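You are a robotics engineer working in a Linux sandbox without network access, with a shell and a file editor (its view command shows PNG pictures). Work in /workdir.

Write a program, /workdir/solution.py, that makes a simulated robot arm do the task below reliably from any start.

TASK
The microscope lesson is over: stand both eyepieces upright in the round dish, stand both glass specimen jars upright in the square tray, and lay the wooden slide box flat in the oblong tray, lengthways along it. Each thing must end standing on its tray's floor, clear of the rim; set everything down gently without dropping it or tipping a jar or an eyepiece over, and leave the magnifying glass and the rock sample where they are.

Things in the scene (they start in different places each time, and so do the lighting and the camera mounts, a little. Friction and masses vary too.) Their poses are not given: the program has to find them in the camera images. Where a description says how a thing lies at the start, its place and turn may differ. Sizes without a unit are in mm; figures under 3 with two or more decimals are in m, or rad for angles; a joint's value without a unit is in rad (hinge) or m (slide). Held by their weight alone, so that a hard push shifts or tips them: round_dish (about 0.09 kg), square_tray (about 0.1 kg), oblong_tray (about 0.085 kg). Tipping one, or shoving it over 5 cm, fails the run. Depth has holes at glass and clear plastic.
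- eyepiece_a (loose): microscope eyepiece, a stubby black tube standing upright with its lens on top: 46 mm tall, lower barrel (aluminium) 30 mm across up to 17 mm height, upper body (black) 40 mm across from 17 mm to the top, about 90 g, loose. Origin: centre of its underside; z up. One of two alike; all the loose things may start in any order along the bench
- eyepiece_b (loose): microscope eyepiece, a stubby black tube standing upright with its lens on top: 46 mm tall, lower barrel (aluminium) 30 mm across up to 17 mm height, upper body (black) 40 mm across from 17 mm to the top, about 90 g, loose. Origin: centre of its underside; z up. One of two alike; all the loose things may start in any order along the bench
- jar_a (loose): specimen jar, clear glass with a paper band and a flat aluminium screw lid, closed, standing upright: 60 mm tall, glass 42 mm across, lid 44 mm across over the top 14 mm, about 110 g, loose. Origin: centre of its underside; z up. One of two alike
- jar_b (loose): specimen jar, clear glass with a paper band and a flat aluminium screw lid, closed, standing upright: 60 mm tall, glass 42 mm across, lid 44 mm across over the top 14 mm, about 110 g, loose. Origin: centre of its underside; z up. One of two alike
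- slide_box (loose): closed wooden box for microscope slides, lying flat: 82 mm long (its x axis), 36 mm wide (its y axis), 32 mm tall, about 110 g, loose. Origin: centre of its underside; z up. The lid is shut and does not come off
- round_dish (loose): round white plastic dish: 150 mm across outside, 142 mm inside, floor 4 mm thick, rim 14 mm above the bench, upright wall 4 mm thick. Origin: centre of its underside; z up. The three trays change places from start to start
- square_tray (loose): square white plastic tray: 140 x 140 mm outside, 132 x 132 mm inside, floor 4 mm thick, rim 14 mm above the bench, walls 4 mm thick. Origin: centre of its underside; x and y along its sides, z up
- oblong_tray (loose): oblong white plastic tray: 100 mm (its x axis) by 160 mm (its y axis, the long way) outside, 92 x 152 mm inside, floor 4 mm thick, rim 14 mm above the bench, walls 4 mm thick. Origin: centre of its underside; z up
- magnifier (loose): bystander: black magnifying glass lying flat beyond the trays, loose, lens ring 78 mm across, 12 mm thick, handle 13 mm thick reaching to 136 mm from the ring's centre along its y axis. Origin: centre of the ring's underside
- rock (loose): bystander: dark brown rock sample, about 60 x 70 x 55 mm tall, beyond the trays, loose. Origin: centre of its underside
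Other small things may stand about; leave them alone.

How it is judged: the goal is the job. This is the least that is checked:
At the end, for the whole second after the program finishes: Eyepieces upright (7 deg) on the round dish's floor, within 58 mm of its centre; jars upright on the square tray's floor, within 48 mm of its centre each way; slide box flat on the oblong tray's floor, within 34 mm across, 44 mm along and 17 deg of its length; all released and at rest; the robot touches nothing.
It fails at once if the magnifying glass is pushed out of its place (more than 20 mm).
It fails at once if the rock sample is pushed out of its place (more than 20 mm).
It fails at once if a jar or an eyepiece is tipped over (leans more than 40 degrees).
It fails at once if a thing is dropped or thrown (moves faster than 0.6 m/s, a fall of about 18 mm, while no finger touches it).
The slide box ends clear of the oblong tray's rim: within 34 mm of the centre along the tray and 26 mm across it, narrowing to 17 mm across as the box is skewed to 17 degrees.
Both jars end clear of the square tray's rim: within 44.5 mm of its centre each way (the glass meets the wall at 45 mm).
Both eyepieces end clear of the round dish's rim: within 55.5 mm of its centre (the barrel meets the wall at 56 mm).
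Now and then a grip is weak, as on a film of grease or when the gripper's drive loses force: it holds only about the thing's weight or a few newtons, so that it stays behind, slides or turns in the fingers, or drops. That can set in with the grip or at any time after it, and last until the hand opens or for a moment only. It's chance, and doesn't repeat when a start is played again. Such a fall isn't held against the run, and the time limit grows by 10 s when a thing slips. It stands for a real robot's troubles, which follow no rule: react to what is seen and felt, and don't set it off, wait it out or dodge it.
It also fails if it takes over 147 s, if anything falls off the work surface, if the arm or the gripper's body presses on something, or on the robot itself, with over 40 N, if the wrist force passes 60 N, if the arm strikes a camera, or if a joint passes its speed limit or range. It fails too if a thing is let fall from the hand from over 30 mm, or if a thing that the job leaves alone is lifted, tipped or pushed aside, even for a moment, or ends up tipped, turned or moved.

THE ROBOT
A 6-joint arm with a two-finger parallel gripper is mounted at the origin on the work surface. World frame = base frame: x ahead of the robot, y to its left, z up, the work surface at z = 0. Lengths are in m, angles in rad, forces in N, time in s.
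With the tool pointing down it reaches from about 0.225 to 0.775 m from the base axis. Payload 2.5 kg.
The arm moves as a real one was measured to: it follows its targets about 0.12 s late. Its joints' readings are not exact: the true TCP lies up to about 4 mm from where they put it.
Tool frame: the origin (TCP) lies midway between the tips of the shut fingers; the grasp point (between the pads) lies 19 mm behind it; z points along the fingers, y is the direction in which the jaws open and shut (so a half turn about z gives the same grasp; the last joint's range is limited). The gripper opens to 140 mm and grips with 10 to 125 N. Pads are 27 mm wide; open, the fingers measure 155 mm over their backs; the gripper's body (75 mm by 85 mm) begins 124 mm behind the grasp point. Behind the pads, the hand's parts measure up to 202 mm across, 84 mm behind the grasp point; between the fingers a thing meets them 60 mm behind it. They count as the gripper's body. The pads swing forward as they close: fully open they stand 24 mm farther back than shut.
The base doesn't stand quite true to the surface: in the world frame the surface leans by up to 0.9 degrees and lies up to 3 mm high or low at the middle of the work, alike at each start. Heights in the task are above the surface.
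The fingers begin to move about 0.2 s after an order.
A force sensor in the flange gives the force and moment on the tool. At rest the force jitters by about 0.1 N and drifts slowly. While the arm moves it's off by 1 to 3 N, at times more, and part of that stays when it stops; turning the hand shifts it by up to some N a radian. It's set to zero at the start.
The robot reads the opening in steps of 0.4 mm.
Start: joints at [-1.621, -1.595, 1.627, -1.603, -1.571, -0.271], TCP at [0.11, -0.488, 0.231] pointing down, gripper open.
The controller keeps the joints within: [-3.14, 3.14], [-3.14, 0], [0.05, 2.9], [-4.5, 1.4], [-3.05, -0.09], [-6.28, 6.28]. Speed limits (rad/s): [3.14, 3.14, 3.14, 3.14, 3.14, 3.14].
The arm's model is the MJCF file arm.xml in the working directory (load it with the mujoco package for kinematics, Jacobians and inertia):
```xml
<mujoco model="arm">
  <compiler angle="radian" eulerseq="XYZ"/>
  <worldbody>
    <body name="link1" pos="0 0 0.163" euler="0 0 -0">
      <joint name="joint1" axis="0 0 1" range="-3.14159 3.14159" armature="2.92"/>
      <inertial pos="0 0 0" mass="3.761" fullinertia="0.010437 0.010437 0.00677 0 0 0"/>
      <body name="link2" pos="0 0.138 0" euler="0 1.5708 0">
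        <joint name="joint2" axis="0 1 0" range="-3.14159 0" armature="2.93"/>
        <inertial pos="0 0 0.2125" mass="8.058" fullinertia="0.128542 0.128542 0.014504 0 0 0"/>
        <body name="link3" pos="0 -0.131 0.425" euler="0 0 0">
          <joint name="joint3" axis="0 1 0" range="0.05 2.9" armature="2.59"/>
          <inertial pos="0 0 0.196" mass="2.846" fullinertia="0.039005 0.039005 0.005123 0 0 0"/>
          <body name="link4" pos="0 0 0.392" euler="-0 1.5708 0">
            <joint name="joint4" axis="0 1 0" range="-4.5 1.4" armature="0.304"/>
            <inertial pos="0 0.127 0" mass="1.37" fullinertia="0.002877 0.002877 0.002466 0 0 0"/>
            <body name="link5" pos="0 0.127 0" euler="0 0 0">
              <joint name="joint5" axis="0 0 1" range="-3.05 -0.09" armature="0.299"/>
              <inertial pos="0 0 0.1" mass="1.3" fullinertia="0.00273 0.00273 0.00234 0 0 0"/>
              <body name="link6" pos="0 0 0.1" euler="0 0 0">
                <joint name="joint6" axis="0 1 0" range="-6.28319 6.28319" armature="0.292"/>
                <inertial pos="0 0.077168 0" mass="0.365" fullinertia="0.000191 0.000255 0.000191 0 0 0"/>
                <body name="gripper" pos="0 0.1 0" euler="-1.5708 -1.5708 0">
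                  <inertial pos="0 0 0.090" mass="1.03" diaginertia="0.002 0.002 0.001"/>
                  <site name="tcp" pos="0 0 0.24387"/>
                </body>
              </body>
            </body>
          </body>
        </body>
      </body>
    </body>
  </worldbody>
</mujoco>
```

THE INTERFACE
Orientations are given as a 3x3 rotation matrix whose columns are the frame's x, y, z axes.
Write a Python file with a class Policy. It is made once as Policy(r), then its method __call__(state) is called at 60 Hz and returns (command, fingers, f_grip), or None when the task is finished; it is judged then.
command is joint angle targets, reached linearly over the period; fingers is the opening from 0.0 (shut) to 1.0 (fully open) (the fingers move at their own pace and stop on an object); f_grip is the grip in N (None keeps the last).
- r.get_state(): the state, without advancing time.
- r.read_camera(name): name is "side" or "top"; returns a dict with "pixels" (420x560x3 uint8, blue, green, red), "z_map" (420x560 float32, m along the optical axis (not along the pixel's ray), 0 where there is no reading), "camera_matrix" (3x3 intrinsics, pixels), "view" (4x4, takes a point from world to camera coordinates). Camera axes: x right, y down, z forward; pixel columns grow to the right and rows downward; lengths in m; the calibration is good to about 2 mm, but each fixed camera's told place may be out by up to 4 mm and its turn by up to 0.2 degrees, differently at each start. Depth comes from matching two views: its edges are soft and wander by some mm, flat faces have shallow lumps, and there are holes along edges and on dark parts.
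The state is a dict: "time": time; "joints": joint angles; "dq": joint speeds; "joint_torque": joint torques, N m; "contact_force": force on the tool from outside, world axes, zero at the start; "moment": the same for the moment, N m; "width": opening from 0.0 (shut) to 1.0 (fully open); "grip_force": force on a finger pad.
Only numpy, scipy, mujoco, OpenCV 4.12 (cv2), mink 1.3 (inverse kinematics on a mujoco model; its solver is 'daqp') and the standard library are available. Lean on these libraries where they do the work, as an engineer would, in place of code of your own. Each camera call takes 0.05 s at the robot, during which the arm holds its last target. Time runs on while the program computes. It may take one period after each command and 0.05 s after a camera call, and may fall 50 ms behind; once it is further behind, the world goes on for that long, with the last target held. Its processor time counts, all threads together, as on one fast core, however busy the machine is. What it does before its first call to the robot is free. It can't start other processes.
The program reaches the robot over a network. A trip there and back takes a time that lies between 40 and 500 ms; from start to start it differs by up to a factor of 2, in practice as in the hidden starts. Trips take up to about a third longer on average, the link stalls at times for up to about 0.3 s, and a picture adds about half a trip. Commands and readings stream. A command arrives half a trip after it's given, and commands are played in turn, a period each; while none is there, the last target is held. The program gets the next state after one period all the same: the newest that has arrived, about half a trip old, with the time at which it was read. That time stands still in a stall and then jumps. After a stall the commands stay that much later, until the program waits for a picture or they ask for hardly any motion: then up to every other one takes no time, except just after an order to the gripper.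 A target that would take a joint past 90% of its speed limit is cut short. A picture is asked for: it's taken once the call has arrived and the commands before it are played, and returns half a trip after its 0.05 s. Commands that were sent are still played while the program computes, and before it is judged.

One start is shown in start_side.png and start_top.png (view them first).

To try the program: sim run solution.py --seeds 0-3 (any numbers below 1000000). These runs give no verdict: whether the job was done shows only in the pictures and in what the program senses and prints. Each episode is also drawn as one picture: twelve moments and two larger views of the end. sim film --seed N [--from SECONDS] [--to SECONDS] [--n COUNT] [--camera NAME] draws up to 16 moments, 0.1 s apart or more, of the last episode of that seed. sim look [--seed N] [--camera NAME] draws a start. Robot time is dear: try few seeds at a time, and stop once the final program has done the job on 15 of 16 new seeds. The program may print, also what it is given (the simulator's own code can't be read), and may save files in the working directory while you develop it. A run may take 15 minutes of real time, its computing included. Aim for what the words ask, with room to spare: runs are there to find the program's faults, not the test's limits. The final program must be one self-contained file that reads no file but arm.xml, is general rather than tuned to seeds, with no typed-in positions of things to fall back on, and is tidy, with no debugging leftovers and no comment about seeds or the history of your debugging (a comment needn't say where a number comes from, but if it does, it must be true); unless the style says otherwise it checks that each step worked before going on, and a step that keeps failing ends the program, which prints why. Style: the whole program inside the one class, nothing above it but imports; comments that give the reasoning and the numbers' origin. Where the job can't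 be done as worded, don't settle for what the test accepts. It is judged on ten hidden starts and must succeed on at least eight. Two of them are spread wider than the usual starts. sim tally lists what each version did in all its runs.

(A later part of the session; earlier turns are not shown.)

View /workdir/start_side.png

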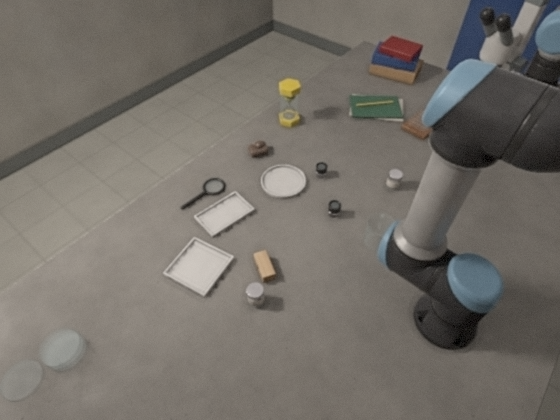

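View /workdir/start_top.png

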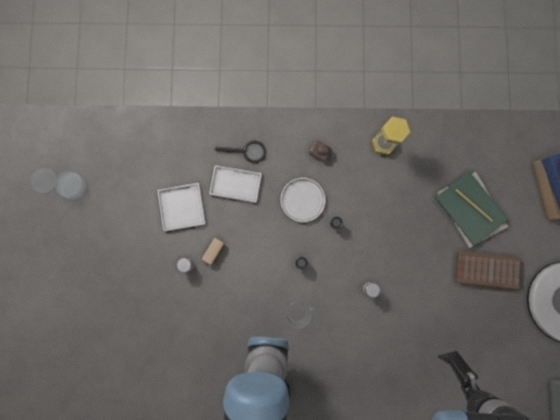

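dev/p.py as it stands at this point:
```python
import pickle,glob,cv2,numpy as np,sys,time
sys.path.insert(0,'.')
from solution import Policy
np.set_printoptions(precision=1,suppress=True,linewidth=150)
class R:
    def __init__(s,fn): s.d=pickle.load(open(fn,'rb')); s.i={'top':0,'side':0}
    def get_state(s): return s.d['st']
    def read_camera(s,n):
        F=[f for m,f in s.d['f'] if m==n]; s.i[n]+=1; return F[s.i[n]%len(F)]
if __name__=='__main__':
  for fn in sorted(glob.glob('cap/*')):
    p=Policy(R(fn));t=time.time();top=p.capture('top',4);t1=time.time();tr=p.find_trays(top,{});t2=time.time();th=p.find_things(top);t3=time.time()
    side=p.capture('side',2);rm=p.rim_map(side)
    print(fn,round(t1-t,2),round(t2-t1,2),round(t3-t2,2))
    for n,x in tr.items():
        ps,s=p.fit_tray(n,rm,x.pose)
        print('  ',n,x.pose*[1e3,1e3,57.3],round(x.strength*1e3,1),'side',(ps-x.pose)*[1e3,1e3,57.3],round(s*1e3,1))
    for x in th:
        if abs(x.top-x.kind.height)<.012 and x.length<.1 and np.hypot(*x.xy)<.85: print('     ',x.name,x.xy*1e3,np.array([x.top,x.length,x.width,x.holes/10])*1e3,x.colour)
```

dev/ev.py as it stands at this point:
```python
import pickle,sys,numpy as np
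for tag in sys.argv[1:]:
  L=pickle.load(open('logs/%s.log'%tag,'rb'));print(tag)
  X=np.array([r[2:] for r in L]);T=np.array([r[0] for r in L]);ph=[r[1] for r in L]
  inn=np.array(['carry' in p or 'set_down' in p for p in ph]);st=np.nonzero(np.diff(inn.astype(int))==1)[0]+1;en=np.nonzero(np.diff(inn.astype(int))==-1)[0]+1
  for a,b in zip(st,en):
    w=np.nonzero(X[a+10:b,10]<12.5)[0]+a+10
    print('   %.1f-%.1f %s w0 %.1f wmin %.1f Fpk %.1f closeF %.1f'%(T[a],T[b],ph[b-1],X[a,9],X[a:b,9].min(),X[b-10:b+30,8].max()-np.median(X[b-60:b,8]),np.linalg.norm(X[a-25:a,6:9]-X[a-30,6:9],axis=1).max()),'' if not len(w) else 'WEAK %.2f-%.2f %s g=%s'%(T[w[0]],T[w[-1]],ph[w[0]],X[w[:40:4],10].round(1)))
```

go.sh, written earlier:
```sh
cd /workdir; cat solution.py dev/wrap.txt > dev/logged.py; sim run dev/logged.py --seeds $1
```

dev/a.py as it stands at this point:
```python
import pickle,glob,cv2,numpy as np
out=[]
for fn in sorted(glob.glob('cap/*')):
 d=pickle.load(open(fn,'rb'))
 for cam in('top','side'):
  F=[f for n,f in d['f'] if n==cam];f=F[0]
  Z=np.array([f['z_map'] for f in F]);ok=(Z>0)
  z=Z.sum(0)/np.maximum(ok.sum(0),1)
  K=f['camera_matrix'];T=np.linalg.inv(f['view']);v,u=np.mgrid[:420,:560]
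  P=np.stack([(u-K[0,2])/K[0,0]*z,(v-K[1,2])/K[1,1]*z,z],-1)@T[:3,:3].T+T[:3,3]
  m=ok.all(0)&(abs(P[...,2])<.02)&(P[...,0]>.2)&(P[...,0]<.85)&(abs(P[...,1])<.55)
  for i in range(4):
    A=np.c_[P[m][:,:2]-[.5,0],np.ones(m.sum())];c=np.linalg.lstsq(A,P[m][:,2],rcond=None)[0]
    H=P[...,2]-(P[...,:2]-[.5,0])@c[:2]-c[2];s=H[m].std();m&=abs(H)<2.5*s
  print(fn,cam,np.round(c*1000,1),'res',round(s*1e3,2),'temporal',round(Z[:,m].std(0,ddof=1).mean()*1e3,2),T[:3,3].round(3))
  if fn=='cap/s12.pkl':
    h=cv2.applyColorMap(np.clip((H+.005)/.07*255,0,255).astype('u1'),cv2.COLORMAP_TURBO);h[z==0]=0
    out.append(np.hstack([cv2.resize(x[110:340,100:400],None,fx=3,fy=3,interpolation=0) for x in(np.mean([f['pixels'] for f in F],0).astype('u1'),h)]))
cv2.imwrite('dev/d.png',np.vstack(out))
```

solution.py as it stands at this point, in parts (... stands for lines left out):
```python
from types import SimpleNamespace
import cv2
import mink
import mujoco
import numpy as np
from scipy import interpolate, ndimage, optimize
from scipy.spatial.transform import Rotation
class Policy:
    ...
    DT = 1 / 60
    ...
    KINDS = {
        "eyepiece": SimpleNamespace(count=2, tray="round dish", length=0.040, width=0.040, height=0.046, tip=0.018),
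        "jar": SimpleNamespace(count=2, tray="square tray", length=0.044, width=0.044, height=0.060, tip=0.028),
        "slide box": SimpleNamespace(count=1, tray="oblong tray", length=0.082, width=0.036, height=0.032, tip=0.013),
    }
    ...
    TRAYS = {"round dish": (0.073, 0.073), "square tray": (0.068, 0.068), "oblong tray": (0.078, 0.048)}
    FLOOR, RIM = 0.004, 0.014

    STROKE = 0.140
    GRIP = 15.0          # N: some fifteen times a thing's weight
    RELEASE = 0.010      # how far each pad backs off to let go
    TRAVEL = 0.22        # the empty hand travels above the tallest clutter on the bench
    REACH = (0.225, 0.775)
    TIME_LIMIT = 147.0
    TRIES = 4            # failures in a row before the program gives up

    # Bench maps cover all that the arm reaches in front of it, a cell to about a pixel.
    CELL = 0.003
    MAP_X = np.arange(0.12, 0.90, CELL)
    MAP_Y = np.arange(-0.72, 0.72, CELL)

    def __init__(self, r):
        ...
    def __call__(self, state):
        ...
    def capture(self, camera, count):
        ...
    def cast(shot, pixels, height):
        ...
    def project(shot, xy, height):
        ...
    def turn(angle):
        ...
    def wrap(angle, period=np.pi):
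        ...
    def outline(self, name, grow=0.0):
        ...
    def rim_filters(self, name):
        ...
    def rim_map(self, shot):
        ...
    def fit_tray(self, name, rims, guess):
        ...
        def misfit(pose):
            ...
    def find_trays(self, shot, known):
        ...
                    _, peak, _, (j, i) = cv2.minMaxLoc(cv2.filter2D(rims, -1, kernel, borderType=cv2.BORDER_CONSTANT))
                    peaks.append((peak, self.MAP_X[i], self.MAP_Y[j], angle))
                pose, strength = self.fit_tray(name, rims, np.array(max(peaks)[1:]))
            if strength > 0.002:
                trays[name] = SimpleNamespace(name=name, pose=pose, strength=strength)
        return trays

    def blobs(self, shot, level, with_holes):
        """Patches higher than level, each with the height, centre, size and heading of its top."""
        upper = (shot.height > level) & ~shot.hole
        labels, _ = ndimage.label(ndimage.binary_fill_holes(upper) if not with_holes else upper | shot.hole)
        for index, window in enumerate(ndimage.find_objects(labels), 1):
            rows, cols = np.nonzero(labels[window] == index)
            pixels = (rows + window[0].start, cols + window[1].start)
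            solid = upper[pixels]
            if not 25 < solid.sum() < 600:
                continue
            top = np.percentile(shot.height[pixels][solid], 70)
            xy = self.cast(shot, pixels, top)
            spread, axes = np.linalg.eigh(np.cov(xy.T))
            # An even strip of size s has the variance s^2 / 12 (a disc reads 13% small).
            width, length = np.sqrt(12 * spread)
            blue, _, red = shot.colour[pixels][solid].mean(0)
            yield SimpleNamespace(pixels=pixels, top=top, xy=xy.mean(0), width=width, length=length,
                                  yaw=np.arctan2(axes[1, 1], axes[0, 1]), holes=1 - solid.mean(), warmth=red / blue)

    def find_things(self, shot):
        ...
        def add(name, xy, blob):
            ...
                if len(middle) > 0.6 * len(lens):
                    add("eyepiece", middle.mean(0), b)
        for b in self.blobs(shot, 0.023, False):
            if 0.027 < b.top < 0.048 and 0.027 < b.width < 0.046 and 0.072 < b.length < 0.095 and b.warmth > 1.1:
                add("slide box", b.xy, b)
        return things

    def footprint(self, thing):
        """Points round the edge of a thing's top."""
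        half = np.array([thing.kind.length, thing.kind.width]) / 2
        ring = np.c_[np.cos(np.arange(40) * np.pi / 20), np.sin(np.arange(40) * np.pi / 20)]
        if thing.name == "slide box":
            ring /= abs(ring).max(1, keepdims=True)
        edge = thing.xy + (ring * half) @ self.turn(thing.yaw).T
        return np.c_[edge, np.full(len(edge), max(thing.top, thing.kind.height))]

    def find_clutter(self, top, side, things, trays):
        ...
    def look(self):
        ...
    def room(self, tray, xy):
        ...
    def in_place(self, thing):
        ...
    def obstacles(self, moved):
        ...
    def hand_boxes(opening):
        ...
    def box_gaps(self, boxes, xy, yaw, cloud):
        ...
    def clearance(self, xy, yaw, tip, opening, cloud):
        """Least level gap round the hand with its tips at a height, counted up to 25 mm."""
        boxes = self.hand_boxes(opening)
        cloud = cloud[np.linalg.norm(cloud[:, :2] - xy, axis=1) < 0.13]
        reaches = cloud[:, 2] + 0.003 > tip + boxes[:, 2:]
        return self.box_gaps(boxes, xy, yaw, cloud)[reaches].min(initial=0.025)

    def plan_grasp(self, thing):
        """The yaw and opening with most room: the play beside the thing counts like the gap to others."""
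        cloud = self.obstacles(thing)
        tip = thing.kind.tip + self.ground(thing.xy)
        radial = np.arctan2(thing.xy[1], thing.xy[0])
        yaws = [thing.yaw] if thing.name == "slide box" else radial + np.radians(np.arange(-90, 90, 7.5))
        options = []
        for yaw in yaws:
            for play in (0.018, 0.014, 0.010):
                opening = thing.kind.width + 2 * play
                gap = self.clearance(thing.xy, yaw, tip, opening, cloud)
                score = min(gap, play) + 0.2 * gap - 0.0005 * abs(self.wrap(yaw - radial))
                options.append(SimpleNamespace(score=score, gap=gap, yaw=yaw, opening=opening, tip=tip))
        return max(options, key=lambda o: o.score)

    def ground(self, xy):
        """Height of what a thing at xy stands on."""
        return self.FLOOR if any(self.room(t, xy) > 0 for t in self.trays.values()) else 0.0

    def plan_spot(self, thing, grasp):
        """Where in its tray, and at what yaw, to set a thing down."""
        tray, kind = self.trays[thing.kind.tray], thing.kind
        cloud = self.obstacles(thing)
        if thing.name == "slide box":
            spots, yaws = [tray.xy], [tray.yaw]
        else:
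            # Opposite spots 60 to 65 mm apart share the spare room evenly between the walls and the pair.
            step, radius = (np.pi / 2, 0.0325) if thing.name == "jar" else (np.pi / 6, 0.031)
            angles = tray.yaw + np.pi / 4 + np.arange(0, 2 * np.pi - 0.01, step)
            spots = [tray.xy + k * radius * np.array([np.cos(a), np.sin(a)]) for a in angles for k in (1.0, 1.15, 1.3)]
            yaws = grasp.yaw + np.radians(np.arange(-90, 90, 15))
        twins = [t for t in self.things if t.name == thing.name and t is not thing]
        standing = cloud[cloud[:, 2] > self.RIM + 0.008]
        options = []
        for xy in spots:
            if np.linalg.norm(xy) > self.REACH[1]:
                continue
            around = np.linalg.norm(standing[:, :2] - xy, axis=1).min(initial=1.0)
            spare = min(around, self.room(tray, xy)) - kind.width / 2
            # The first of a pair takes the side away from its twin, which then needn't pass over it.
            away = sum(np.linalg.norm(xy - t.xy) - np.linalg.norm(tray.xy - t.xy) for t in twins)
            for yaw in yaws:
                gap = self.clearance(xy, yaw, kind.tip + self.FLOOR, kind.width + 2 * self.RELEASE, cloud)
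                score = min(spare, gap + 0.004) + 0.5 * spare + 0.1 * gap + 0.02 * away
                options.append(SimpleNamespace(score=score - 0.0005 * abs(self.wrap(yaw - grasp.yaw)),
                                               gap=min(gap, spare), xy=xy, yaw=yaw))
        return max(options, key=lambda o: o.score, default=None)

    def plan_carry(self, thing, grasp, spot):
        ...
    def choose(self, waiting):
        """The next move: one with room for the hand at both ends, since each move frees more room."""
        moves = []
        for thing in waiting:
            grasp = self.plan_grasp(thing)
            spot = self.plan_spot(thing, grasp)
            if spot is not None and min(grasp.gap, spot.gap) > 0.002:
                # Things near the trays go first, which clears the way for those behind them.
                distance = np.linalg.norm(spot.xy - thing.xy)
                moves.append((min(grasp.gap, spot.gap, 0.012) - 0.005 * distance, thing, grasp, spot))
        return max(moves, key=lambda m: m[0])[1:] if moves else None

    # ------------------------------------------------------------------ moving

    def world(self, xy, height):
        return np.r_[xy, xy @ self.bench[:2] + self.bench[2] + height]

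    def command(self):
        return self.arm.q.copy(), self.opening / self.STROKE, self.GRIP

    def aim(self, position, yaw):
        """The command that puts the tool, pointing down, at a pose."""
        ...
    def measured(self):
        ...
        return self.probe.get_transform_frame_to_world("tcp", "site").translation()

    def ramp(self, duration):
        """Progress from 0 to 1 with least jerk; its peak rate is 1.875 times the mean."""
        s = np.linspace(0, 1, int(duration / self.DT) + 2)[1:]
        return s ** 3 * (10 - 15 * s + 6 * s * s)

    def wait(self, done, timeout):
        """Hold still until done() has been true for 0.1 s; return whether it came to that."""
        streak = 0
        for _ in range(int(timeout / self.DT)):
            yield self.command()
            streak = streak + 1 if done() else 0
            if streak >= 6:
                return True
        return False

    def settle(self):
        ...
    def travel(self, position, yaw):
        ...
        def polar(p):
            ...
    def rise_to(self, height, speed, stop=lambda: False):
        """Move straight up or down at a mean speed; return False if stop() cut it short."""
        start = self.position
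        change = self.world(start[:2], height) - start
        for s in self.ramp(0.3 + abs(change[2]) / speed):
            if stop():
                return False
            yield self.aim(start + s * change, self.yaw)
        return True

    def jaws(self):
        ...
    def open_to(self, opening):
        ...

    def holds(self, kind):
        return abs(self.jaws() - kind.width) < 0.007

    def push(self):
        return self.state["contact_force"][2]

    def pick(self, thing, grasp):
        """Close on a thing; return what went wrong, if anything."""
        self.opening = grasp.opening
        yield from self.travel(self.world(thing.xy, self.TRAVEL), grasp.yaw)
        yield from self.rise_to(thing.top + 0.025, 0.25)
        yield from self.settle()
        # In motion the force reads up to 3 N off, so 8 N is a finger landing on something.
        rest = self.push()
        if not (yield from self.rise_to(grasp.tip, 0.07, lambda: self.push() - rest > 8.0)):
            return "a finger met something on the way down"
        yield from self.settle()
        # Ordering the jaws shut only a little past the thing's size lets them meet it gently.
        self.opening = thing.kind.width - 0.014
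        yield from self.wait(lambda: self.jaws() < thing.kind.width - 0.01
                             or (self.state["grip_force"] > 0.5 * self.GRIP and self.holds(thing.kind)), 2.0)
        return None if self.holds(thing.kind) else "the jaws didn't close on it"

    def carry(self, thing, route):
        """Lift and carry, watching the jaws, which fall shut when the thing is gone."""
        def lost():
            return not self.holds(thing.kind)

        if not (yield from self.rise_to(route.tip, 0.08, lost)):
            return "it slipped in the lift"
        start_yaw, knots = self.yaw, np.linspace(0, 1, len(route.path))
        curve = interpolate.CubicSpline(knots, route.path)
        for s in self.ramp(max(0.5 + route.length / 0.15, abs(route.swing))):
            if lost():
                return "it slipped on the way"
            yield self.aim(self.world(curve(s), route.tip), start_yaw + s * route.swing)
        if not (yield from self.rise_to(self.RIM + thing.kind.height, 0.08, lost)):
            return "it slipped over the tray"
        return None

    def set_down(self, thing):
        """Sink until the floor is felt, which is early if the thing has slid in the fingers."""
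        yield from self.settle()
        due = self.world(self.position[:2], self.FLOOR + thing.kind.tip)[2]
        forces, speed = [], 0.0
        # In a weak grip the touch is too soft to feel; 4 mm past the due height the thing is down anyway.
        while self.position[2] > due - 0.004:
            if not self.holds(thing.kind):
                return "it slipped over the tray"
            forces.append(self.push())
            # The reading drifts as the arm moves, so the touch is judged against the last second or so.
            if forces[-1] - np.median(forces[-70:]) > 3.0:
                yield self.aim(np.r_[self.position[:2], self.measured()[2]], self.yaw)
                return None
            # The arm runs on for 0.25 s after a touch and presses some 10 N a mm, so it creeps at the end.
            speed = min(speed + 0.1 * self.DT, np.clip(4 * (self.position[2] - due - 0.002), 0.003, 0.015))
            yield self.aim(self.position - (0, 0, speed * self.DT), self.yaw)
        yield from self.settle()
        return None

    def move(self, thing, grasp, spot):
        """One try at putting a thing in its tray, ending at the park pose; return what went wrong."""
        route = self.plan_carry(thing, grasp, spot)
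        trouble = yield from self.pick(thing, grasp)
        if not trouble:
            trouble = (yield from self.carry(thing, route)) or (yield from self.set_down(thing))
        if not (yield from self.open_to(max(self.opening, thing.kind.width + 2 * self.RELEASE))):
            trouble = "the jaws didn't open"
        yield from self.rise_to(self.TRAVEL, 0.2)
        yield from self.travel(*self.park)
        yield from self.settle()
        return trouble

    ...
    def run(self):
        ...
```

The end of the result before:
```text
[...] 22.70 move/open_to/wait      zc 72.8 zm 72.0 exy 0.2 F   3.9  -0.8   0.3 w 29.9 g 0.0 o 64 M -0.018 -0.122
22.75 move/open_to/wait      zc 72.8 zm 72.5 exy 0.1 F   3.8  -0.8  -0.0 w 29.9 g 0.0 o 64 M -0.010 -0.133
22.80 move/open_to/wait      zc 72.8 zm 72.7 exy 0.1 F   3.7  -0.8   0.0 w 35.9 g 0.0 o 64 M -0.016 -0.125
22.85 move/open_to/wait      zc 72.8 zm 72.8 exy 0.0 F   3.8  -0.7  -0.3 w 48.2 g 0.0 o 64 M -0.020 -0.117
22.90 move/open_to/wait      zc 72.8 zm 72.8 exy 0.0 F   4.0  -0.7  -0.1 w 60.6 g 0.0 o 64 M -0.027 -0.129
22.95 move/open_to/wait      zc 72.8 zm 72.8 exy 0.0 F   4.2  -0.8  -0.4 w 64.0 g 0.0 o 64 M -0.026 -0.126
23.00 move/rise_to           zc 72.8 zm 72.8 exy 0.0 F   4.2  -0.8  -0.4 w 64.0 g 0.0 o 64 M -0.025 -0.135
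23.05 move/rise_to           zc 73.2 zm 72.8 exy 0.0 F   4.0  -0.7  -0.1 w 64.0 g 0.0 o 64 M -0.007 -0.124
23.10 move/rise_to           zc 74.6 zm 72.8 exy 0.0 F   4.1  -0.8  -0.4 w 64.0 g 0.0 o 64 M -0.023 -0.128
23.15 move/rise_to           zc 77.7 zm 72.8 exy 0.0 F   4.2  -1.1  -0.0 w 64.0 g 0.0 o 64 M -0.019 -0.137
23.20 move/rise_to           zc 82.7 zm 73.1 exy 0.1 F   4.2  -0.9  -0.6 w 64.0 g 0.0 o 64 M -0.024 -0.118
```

```bash
cd /workdir; python - <<'E'
s=open('solution.py').read()
a=s.index("    def blobs(");b=s.index("    def footprint(")
s=s[:a]+'''    def patches(self, shot, mask, lens=False):
        """The mask's patches, each with its height, centre, size and heading.

        A lens has no depth of its own and takes the height of the ring round it.
        """
        labels, _ = ndimage.label(mask)
        for index in np.flatnonzero(np.bincount(labels.ravel())[1:] > 25) + 1:
            patch = labels == index
            if patch.sum() > 600:
                continue
            surface = cv2.dilate(patch.astype(np.uint8), np.ones((3, 3))) > patch if lens else patch
            top = np.percentile(shot.height[surface], 70)
            xy = self.cast(shot, patch, top)
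            spread, axes = np.linalg.eigh(np.cov(xy.T))
            # An even strip of size s has the variance s^2 / 12 (by this rule a disc reads 13% small).
            width, length = np.sqrt(12 * spread)
            blue, _, red = shot.colour[surface].mean(0)
            yield SimpleNamespace(top=top, low=np.percentile(shot.height[surface], 20), xy=xy.mean(0), width=width,
                                  length=length, yaw=np.arctan2(axes[1, 1], axes[0, 1]), warmth=red / blue)

    def find_things(self, shot):
        """Tell the things by their tops, each cut out some 10 mm down, clear of lower neighbours."""
        # A jar's lid is a grey disc; the rock, nearly as tall, comes to a small brown peak.
        jars = [p for p in self.patches(shot, shot.height > 0.049)
                if 0.055 < p.top < 0.078 and 0.027 < p.width and p.length < 0.046 and p.warmth < 1.12]
        # An eyepiece's lens is a round hole in the depth with a raised ring all round it.
        eyepieces = [p for p in self.patches(shot, shot.hole, lens=True)
                     if 0.026 < p.low and p.top < 0.060 and 0.016 < p.width and p.length < 0.030]
        boxes = [p for p in self.patches(shot, shot.height > 0.023)
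                 if 0.027 < p.top < 0.048 and 0.027 < p.width < 0.044 and 0.072 < p.length < 0.095]
        return [SimpleNamespace(name=name, kind=self.KINDS[name], xy=p.xy + self.shift, yaw=p.yaw, top=p.top)
                for name, found in (("jar", jars), ("eyepiece", eyepieces), ("slide box", boxes)) for p in found
                if p.xy[0] > self.MAP_X[0] and np.linalg.norm(p.xy) < self.REACH[1]]

'''+s[b:]
s=s.replace('''    def world(self, xy, height):
        return np.r_[xy, xy @ self.bench[:2] + self.bench[2] + height]
''','''    def level(self, height, xy=None):
        """World z of a height above the bench, by default under the hand."""
        xy = self.position[:2] if xy is None else xy
        return xy @ self.bench[:2] + self.bench[2] + height

    def target(self, xy, height):
        """The position to order for the hand to arrive over a point that the cameras saw."""
        return np.r_[xy - self.turn(np.arctan2(xy[1], xy[0])) @ self.ARM_ERROR, self.level(height, xy)]
''')
s=s.replace("change = self.world(start[:2], height) - start","change = np.array([0, 0, self.level(height) - start[2]])")
s=s.replace("self.world(self.position[:2], self.FLOOR + thing.kind.tip)[2]","self.level(self.FLOOR + thing.kind.tip)").replace("self.world(","self.target(")
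s=s.replace("    TIME_LIMIT = 147.0\n","""    # Where the hand lands from where its joints put it, outwards and anticlockwise about the base:
    # a fit to 36 set-downs as the cameras saw them, which halves their scatter to 2 mm.
    ARM_ERROR = np.array([-0.0028, 0.0047])
""")
s=s.replace('''    def wait(self''','''    def cruise(self, duration):
        """Progress from 0 to 1 at an even rate, plus 0.6 s spent in easing in and out."""
        rate = np.convolve(np.ones(int(duration / self.DT) + 1), np.hanning(int(0.6 / self.DT)))
        return np.cumsum(rate) / rate.sum()

    def wait(self''')
s=s.replace("        for s in self.ramp(max(0.5 + route.length / 0.15, abs(route.swing))):","        # At 0.18 m/s a thing that drops lands with half the speed it would take to topple it.\n        for s in self.cruise(max(0.6, route.length / 0.18, 0.7 * abs(route.swing))):")
s=s.replace('''    def pick(self''','''    def ease_off(self):
        """Take back the descent that was ordered but not yet made when a touch was felt."""
        for z in np.linspace(self.position[2], self.measured()[2], 4)[1:]:
            yield self.aim(np.r_[self.position[:2], z], self.yaw)

    def pick(self''')
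s=s.replace('''            return "a finger met''','''            yield from self.ease_off()
            return "a finger met''')
s=s.replace('''            if forces[-1] - np.median(forces[-70:]) > 3.0:
                yield self.aim(np.r_[self.position[:2], self.measured()[2]], self.yaw)
''','''            # An early one has to be plainer, since letting go in mid-air would drop the thing.
            if forces[-1] - np.median(forces[-70:]) > (3.0 if self.position[2] < due + 0.004 else 6.0):
                yield from self.ease_off()
''')
open('solution.py','w').write(s)
w=open('dev/wrap.txt').read().replace("s.world(s.position[:2],s.FLOOR+th.kind.tip)[2]","s.level(s.FLOOR+th.kind.tip)");open('dev/wrap.txt','w').write(w)
E
cat > dev/m.py <<'E'
import sys;sys.path.insert(0,'dev')
from p import *
acc={};rej={};st=[]
for fn in sorted(glob.glob('cap/*')+glob.glob('logs/*.pkl')):
    p=Policy(R(fn));top=p.capture('top',4);t=time.time();th=p.find_things(top);dt=time.time()-t
    if ''.join(t.name[0] for t in th)!='jjees':print(fn,[t.name for t in th])
    for n,m,l in(('jar',top.height>.049,0),('eyepiece',top.hole,1),('slide box',top.height>.023,0)):
        for b in p.patches(top,m,l):
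            if b.xy[0]<.12 or np.linalg.norm(b.xy)>.86: continue
            v=np.array([b.top,b.low,b.width,b.length,b.warmth/10])*1e3
            if any(t.name==n and np.allclose(t.xy,b.xy) for t in th): acc.setdefault(n,[]).append(v)
            else: rej.setdefault(n,[]).append(np.r_[v,b.xy*1e3])
print(dt)
for n in acc:
    a=np.array(acc[n]);print(n,len(a),'\n',a.min(0),'\n',a.max(0));r=np.array(rej.get(n,[np.zeros(7)]))
    d=np.maximum(np.maximum(a.min(0)-r[:,:5],r[:,:5]-a.max(0)),0).sum(1);print(' nearest rejects\n',r[np.argsort(d)[:4]])
E
python dev/m.py
```

```text
0.09707403182983398
jar 118 
 [58.  54.6 29.6 33.5 97.4] 
 [ 64.9  59.8  37.   40.9 101.3]
 nearest rejects
 [[0. 0. 0. 0. 0. 0. 0.]]
eyepiece 118 
 [41.5 36.8 19.7 21.5 98.6] 
 [ 50.1  46.8  22.2  23.3 102.1]
 nearest rejects
 [[ 10.8   8.1  48.9  50.  101.9 769.8  69.3]
 [  0.9  -1.1  11.5  49.4 100.9 280.6 -82.9]
 [ 10.4   8.1  48.9  50.  102.  769.9  69.3]
 [ 10.6   7.8  48.9  50.  102.  769.8  69.3]]
slide box 59 
 [ 30.8  27.8  31.8  75.6 126.4] 
 [ 37.3  32.2  39.   82.2 135.7]
 nearest rejects
 [[  39.9   29.9   49.7   65.7  119.   772.8 -214.2]
 [  38.6   29.9   48.8   62.2  120.2  770.8 -162.5]
 [  38.7   29.5   48.5   61.7  120.2  770.8 -162.7]
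 [  39.1   30.4   49.4   62.5  119.9  771.  -162.9]]
```

```bash
cd /workdir; sed -i 's/0.027 < p.width and p.length < 0.046/0.024 < p.width and p.length < 0.048/; s/0.016 < p.width and p.length < 0.030/0.015 < p.width and p.length < 0.031/; s/0.027 < p.width < 0.044 and 0.072 < p.length/0.026 < p.width < 0.045 and 0.069 < p.length/' solution.py; sh dev/go.sh 7-14 | tee dev/o.txt | grep -v drawn; python dev/ev.py $(grep TAG dev/o.txt | awk '{print $2}') | grep -E "WEAK|^1|settle"
```

```text
seed 7: ran (90.29 s, 2.57 s of it while the program computed)
  peaks (forces smoothed over 0.04 s; joint_speed as a share of its limit): {'wrist_N': 9.51, 'joint_speed': 0.61}
  printed:
    TAG 15188_21819
    shift [0.3 1.5] bench [ 0.3 -6.4 -5.7]
      t=17.8 jar err(pad,jaw) [-1.1  0.4] top 63 gaps 25 21 touch 0.2 jjees
      t=34.9 jar err(pad,jaw) [-1.8 -2.5] top 65 gaps 25 21 touch 0.2 jjees
      t=51.3 eyepiece err(pad,jaw) [0.7 1.5] top 49 gaps 25 20 touch -0.0 jjees
      t=68.4 eyepiece err(pad,jaw) [-4.2  3.2] top 47 gaps 25 20 touch -0.0 jjees
      t=87.9 slide box err(pad,jaw) [ 2.1 -1.6] top 36 gaps 25 25 touch -0.4 jjees
    Done: all five things are seen in their trays.
seed 8: ran (85.24 s, 3.13 s of it while the program computed)
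  peaks (forces smoothed over 0.04 s; joint_speed as a share of its limit): {'wrist_N': 5.37, 'joint_speed': 0.61}
  printed:
    TAG 15188_21821
    shift [-0.6  0.6] bench [-1.8 -7.8 -0.2]
      t=17.1 slide box err(pad,jaw) [-0.5  0. ] top 37 gaps 25 25 touch 0.1 jjees
      t=32.7 jar err(pad,jaw) [-1.4 -3.3] top 64 gaps 25 21 touch -0.1 jjees
      t=48.9 eyepiece err(pad,jaw) [ 0.4 -3.7] top 47 gaps 25 20 touch 0.5 jjees
      t=65.3 eyepiece err(pad,jaw) [2.  1.5] top 48 gaps 25 20 touch 1.0 jjees
      t=83.1 jar err(pad,jaw) [ 0.2 -4.6] top 64 gaps 25 21 touch -0.6 jjees
    Done: all five things are seen in their trays.
seed 9: ran (101.87 s, 3.57 s of it while the program computed)
  peaks (forces smoothed over 0.04 s; joint_speed as a share of its limit): {'wrist_N': 4.96, 'joint_speed': 0.6}
  printed:
    TAG 15188_21823
    shift [-2.1  2.8] bench [-1.5 -4.5 -2. ]
      t=19.2 eyepiece err(pad,jaw) [-1.6  1.1] top 48 gaps 25 20 touch -4.0 jjees
      t=35.0 slide box err(pad,jaw) [10.1 -2.3] top 36 gaps 25 25 touch 0.8 jjees
      t=51.8 jar err(pad,jaw) [-0.4  4.4] top 65 gaps 25 21 touch -0.1 jjees
    jar: it slipped in the lift; looking again.
      t=63.0 jar err(pad,jaw) [-61. -13.] top 65 gaps 25 18  jjees
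      t=80.8 jar err(pad,jaw) [-8.5  4. ] top 63 gaps 25 19 touch 0.5 jjees
      t=99.4 eyepiece err(pad,jaw) [-3.2  4.4] top 49 gaps 25 20 touch -0.3 jjees
    Done: all five things are seen in their trays.
seed 10: ran (98.72 s, 3.69 s of it while the program computed)
  peaks (forces smoothed over 0.04 s; joint_speed as a share of its limit): {'wrist_N': 9.29, 'joint_speed': 0.59}
  printed:
    TAG 15188_21822
    shift [-1.1  1.7] bench [-1.7 -3.1 -6.7]
      t=15.9 eyepiece err(pad,jaw) [0.2 3.1] top 47 gaps 25 20 touch 0.4 jjees
      t=31.7 slide box err(pad,jaw) [-1.1 -1.5] top 36 gaps 15 25 touch 0.7 jjees
    jar: it slipped in the lift; looking again.
      t=41.0 jar err(pad,jaw) [-166.8 -392.1] top 60 gaps 25 21  jjees
      t=59.3 jar err(pad,jaw) [0.  4.1] top 62 gaps 25 21 touch -0.4 jjees
      t=77.0 eyepiece err(pad,jaw) [-4.7  2.7] top 48 gaps 25 20 touch 1.3 jjees
      t=96.5 jar err(pad,jaw) [6.1 1.2] top 64 gaps 25 21 touch -1.5 jjees
    Done: all five things are seen in their trays.
seed 11: ran (87.59 s, 2.74 s of it while the program computed)
  peaks (forces smoothed over 0.04 s; joint_speed as a share of its limit): {'wrist_N': 11.78, 'joint_speed': 0.59}
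  printed:
    TAG 15321_27591
    shift [4.2 0.4] bench [-2.6 -5.3  0.3]
      t=14.9 eyepiece err(pad,jaw) [-0.1 -1.5] top 48 gaps 25 20 touch 0.3 jjees
      t=32.3 jar err(pad,jaw) [-1.7 -1.5] top 64 gaps 25 21 touch 0.5 jjees
      t=50.8 jar err(pad,jaw) [-3.6 -1.8] top 64 gaps 25 19 touch 0.2 jjees
      t=69.2 eyepiece err(pad,jaw) [-2.9 -0.4] top 48 gaps 25 20 touch 0.5 jjees
      t=85.2 slide box err(pad,jaw) [ 0.2 -0.6] top 36 gaps 25 25 touch 0.2 jjees
    Done: all five things are seen in their trays.
seed 12: ran (87.98 s, 3.07 s of it while the program computed)
  peaks (forces smoothed over 0.04 s; joint_speed as a share of its limit): {'wrist_N': 6.82, 'joint_speed': 0.58}
  printed:
    TAG 15324_27713
    shift [1.  0.1] bench [-0.3 -5.1 -0.2]
      t=15.5 slide box err(pad,jaw) [1.8 0.3] top 37 gaps 25 25 touch 0.2 jjees
      t=32.3 eyepiece err(pad,jaw) [0.1 2.5] top 47 gaps 25 20 touch 0.1 jjees
      t=47.9 jar err(pad,jaw) [-0.6  2.7] top 62 gaps 25 21 touch 0.2 jjees
      t=64.7 eyepiece err(pad,jaw) [-2.1  2.4] top 48 gaps 25 20 touch 2.4 jjees
      t=85.7 jar err(pad,jaw) [ 2.1 -0.5] top 65 gaps 22 19 touch 0.2 jjees
    Done: all five things are seen in their trays.
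seed 13: ran (89.76 s, 3.11 s of it while the program computed)
  peaks (forces smoothed over 0.04 s; joint_speed as a share of its limit): {'wrist_N': 10.54, 'joint_speed': 0.61}
  printed:
    TAG 15351_28878
    shift [-4.6 -1.6] bench [ 0.1 -4.8 -0.3]
      t=15.5 slide box err(pad,jaw) [ 0.8 -2.1] top 36 gaps 25 25 touch -0.1 jjees
      t=33.9 jar err(pad,jaw) [-1.5 -1.4] top 64 gaps 25 21 touch -0.0 jjees
      t=50.6 eyepiece err(pad,jaw) [0.8 2.3] top 47 gaps 25 20 touch -0.1 jjees
      t=68.8 eyepiece err(pad,jaw) [-3.   3.2] top 48 gaps 25 20 touch 0.1 jjees
      t=87.4 jar err(pad,jaw) [-0.8  2. ] top 65 gaps 25 20 touch -0.2 jjees
    Done: all five things are seen in their trays.
seed 14: ran (90.48 s, 3.17 s of it while the program computed)
  peaks (forces smoothed over 0.04 s; joint_speed as a share of its limit): {'wrist_N': 6.22, 'joint_speed': 0.61}
  printed:
    TAG 15362_29355
    shift [ 1.8 -0. ] bench [-0.7 -6.8  1.4]
      t=18.1 slide box err(pad,jaw) [3.2 0.1] top 36 gaps 25 25 touch -0.2 jjees
      t=35.2 eyepiece err(pad,jaw) [-0.3  3.6] top 48 gaps 25 20 touch 0.6 jjees
      t=52.8 jar err(pad,jaw) [-1.1 -2.5] top 64 gaps 21 21 touch 0.4 jjees
      t=69.6 eyepiece err(pad,jaw) [-2.   1.3] top 47 gaps 25 20 touch 0.6 jjees
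      t=88.1 jar err(pad,jaw) [-4.7  0.6] top 65 gaps 25 18 touch -0.1 jjees
    Done: all five things are seen in their trays.
8 run
15188_21819
15188_21821
15188_21823
   7.0-15.3 move/set_down/set_down/settle/wait w0 39.3 wmin 39.3 Fpk 0.4 closeF 10.9 
   58.2-59.0 move/carry/rise_to w0 43.0 wmin 39.3 Fpk 1.5 closeF 9.0 WEAK 58.38-58.95 move/carry/rise_to g=[7.7 3.1 2.8 2.7 2.6 2.5 2.3 1.8 2.6]
15188_21822
   37.1-37.9 move/carry/rise_to w0 43.4 wmin 40.0 Fpk 1.5 closeF 2.7 WEAK 37.27-37.85 move/carry/rise_to g=[10.9  8.5  8.1  7.8  7.4  6.8  6.1  6.9  8. ]
15321_27591
15324_27713
   52.9-60.7 move/set_down/set_down/ease_off w0 39.3 wmin 38.9 Fpk 5.9 closeF 11.9 WEAK 59.83-59.91 move/set_down/set_down g=[10.6  9.1]
15351_28878
15362_29355
```

```bash
cd /workdir; python - <<'E'
s=open('solution.py').read()
a=s.index("    def plan_grasp(");b=s.index("    def plan_spot(")
s=s[:a]+'''    def plan_grasp(self, thing):
        """The yaw, opening and height with most room: the play beside the thing counts like a gap."""
        kind, cloud = thing.kind, self.obstacles(thing)
        in_tray = any(self.room(tray, thing.xy) > 0 for tray in self.trays.values())
        underside = max(self.FLOOR if in_tray else 0.0, thing.top - kind.height)
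        radial = np.arctan2(thing.xy[1], thing.xy[0])
        yaws = [thing.yaw] if thing.name == "slide box" else radial + np.radians(np.arange(-90, 90, 7.5))
        options = []
        # Close by a rim the box is taken 5 mm higher, though that leaves less of it between the pads.
        for hold, cost in [(kind.tip, 0.0)] + [(kind.tip + 0.005, 0.012)] * (thing.name == "slide box"):
            for yaw, play in itertools.product(yaws, (0.018, 0.014, 0.010, 0.008)):
                opening = kind.width + 2 * play
                gap = self.clearance(thing.xy, yaw, underside + hold, opening, cloud)
                score = min(gap, play) + 0.2 * gap - cost - 0.0005 * abs(self.wrap(yaw - radial))
                options.append(SimpleNamespace(score=score if gap > self.LEAST_GAP else -1.0, gap=gap, yaw=yaw,
                                               opening=opening, hold=hold, tip=underside + hold))
        return max(options, key=lambda o: o.score)

'''+s[b:]
s="import itertools\n"+s
s=s.replace("min(grasp.gap, spot.gap) > 0.002","min(grasp.gap, spot.gap) > self.LEAST_GAP")
s=s.replace("self.clearance(xy, yaw, kind.tip + self.FLOOR,","self.clearance(xy, yaw, grasp.hold + self.FLOOR,")
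s=s.replace("def set_down(self, thing):","def set_down(self, thing, grasp):").replace("self.set_down(thing)","self.set_down(thing, grasp)").replace("self.level(self.FLOOR + thing.kind.tip)","self.level(self.FLOOR + grasp.hold)")
s=s.replace("    REACH = (0.225, 0.775)\n","    REACH = (0.225, 0.790)  # the arm's model still has a bent elbow at 0.79, even at the travel height\n    LEAST_GAP = 0.002    # a move with less room than this has to wait for its neighbours to go\n")
open('solution.py','w').write(s)
E
cat > dev/drop.txt <<'E'

Logged = Policy
class Policy(Logged):
    left={'eyepiece':1,'jar':1,'slide box':1}
    def carry(s, thing, route):
        g=Logged.carry(s,thing,route); k=0
        while True:
            try: c=next(g)
            except StopIteration as e: return e.value
            if s.left[thing.name] and k==0 and s.room(s.trays[thing.kind.tray],s.position[:2])>-0.045:
                k=1; s.left[thing.name]=0; print('INJECT',thing.name,s.state['time'])
            if 0<k<14: k+=1; c=(c[0],(thing.kind.width+.003)/.14,c[2])
            yield c
E
cat solution.py dev/wrap.txt dev/drop.txt > dev/droptest.py; sim run dev/droptest.py --seeds 20-22 | tee dev/o.txt
python - <<'E'
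import sys;sys.path.insert(0,'/workdir/dev')
from p import *
p=Policy(R('cap/s12.pkl'));p.look();print(p.clutter[:,2].max());t=p.capture('top',4);m=(t.points[...,0]>.6)&(abs(t.points[...,1])<.6)&~t.hole;print(t.height[m].max())
E
```

```text
seed 20: ran (90.13 s, 4.4 s of it while the program computed)
  peaks (forces smoothed over 0.04 s; joint_speed as a share of its limit): {'wrist_N': 17.65, 'joint_speed': 0.61}
  printed:
    TAG 15562_6612
    shift [1.9 1.8] bench [-1.  -8.4 -1.2]
    INJECT jar 8.575
    jar: it slipped on the way; looking again.
      t=12.9 jar err(pad,jaw) [-523.3  212.8] top 60 gaps 22 21  jees
    INJECT slide box 20.4583
    slide box: it slipped on the way; looking again.
      t=24.4 slide box err(pad,jaw) [-20.1  89.9] top 36 gaps 25 25  jees
      t=38.2 slide box err(pad,jaw) [ 3.2 -0.8] top 40 gaps 25 25 touch 4.3 jees
    INJECT eyepiece 45.5167
    eyepiece: it slipped on the way; looking again.
      t=49.0 eyepiece err(pad,jaw) [-334.2  167. ] top 45 gaps 25 20  jes
      t=66.5 eyepiece err(pad,jaw) [-0.4 -3.5] top 48 gaps 25 20 touch -0.6 jes
      t=83.3 jar err(pad,jaw) [ 1.5 -0.9] top 64 gaps 25 21 touch 14.2 jes
    Giving up after 4 tries without progress: can't find the eyepiece, jar.
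seed 21: ran (131.96 s, 6.69 s of it while the program computed)
  peaks (forces smoothed over 0.04 s; joint_speed as a share of its limit): {'wrist_N': 26.02, 'joint_speed': 0.61}
  printed:
    TAG 15562_6608
    shift [-3.  -1.8] bench [-0.  -4.1 -0.9]
    INJECT jar 8.4417
    jar: it slipped on the way; looking again.
      t=12.5 jar err(pad,jaw) [41.  66.5] top 58 gaps 25 21  jjees
      t=29.2 jar err(pad,jaw) [-1.   0.7] top 64 gaps 25 21 touch 0.3 jjees
    slide box: it slipped in the lift; looking again.
      t=38.9 slide box err(pad,jaw) [ 75.2 176. ] top 32 gaps 25 25  jjees
    INJECT slide box 46.575
    slide box: it slipped on the way; looking again.
      t=50.4 slide box err(pad,jaw) [25.8 83.2] top 37 gaps 25 25  jjees
      t=64.5 slide box err(pad,jaw) [0.6 0.6] top 39 gaps 25 25 touch 4.7 jjees
    INJECT eyepiece 73.375
    eyepiece: it slipped on the way; looking again.
      t=77.8 eyepiece err(pad,jaw) [-90.8  50.5] top 42 gaps 25 20  jjees
      t=95.0 eyepiece err(pad,jaw) [-0.3  2.3] top 48 gaps 25 20 touch 0.2 jjees
      t=110.4 jar err(pad,jaw) [3.8 0.9] top 64 gaps 25 20 touch 12.0 jjees
      t=129.4 eyepiece err(pad,jaw) [-2.6  3. ] top 48 gaps 25 20 touch -0.6 jjees
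    Done: all five things are seen in their trays.
seed 22: ran (112.9 s, 5.9 s of it while the program computed)
  peaks (forces smoothed over 0.04 s; joint_speed as a share of its limit): {'wrist_N': 15.19, 'joint_speed': 0.6}
  printed:
    TAG 15562_6611
    shift [-0.1  1.7] bench [-1.6 -4.5 -0.2]
    INJECT slide box 8.3667
    slide box: it slipped on the way; looking again.
      t=12.8 slide box err(pad,jaw) [21.3 80.9] top 38 gaps 25 25  jjees
      t=27.6 slide box err(pad,jaw) [-1.9 -5.5] top 36 gaps 25 25 touch 6.0 jjees
    INJECT jar 34.625
    jar: it slipped on the way; looking again.
      t=38.1 jar err(pad,jaw) [-230.4  102.5] top 60 gaps 25 21  jees
      t=54.0 jar err(pad,jaw) [-2.7 -0. ] top 64 gaps 25 21 touch 0.5 jees
    INJECT eyepiece 62.3083
    eyepiece: it slipped on the way; looking again.
      TRAY MOVED 4.5
      t=66.3 eyepiece err(pad,jaw) [-78.7  79.3] top 43 gaps 25 20  jees
      t=81.1 eyepiece err(pad,jaw) [-0.4 -0.2] top 47 gaps 25 20 touch 7.2 jees
    eyepiece: it slipped in the lift; looking again.
      t=89.1 eyepiece err(pad,jaw) [-59.6  15.6] top 47 gaps 25 20  jees
      t=106.9 eyepiece err(pad,jaw) [ 0.7 -0. ] top 49 gaps 25 20 touch -0.2 jees
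    Giving up after 4 tries without progress: can't find the jar.
seed 20 drawn, picture: /workdir/pics/film_30_20.png
seed 21 drawn, picture: /workdir/pics/film_30_21.png
seed 22 drawn, picture: /workdir/pics/film_30_22.png
3 run
0.1672032416696629
0.1672032416696629
```

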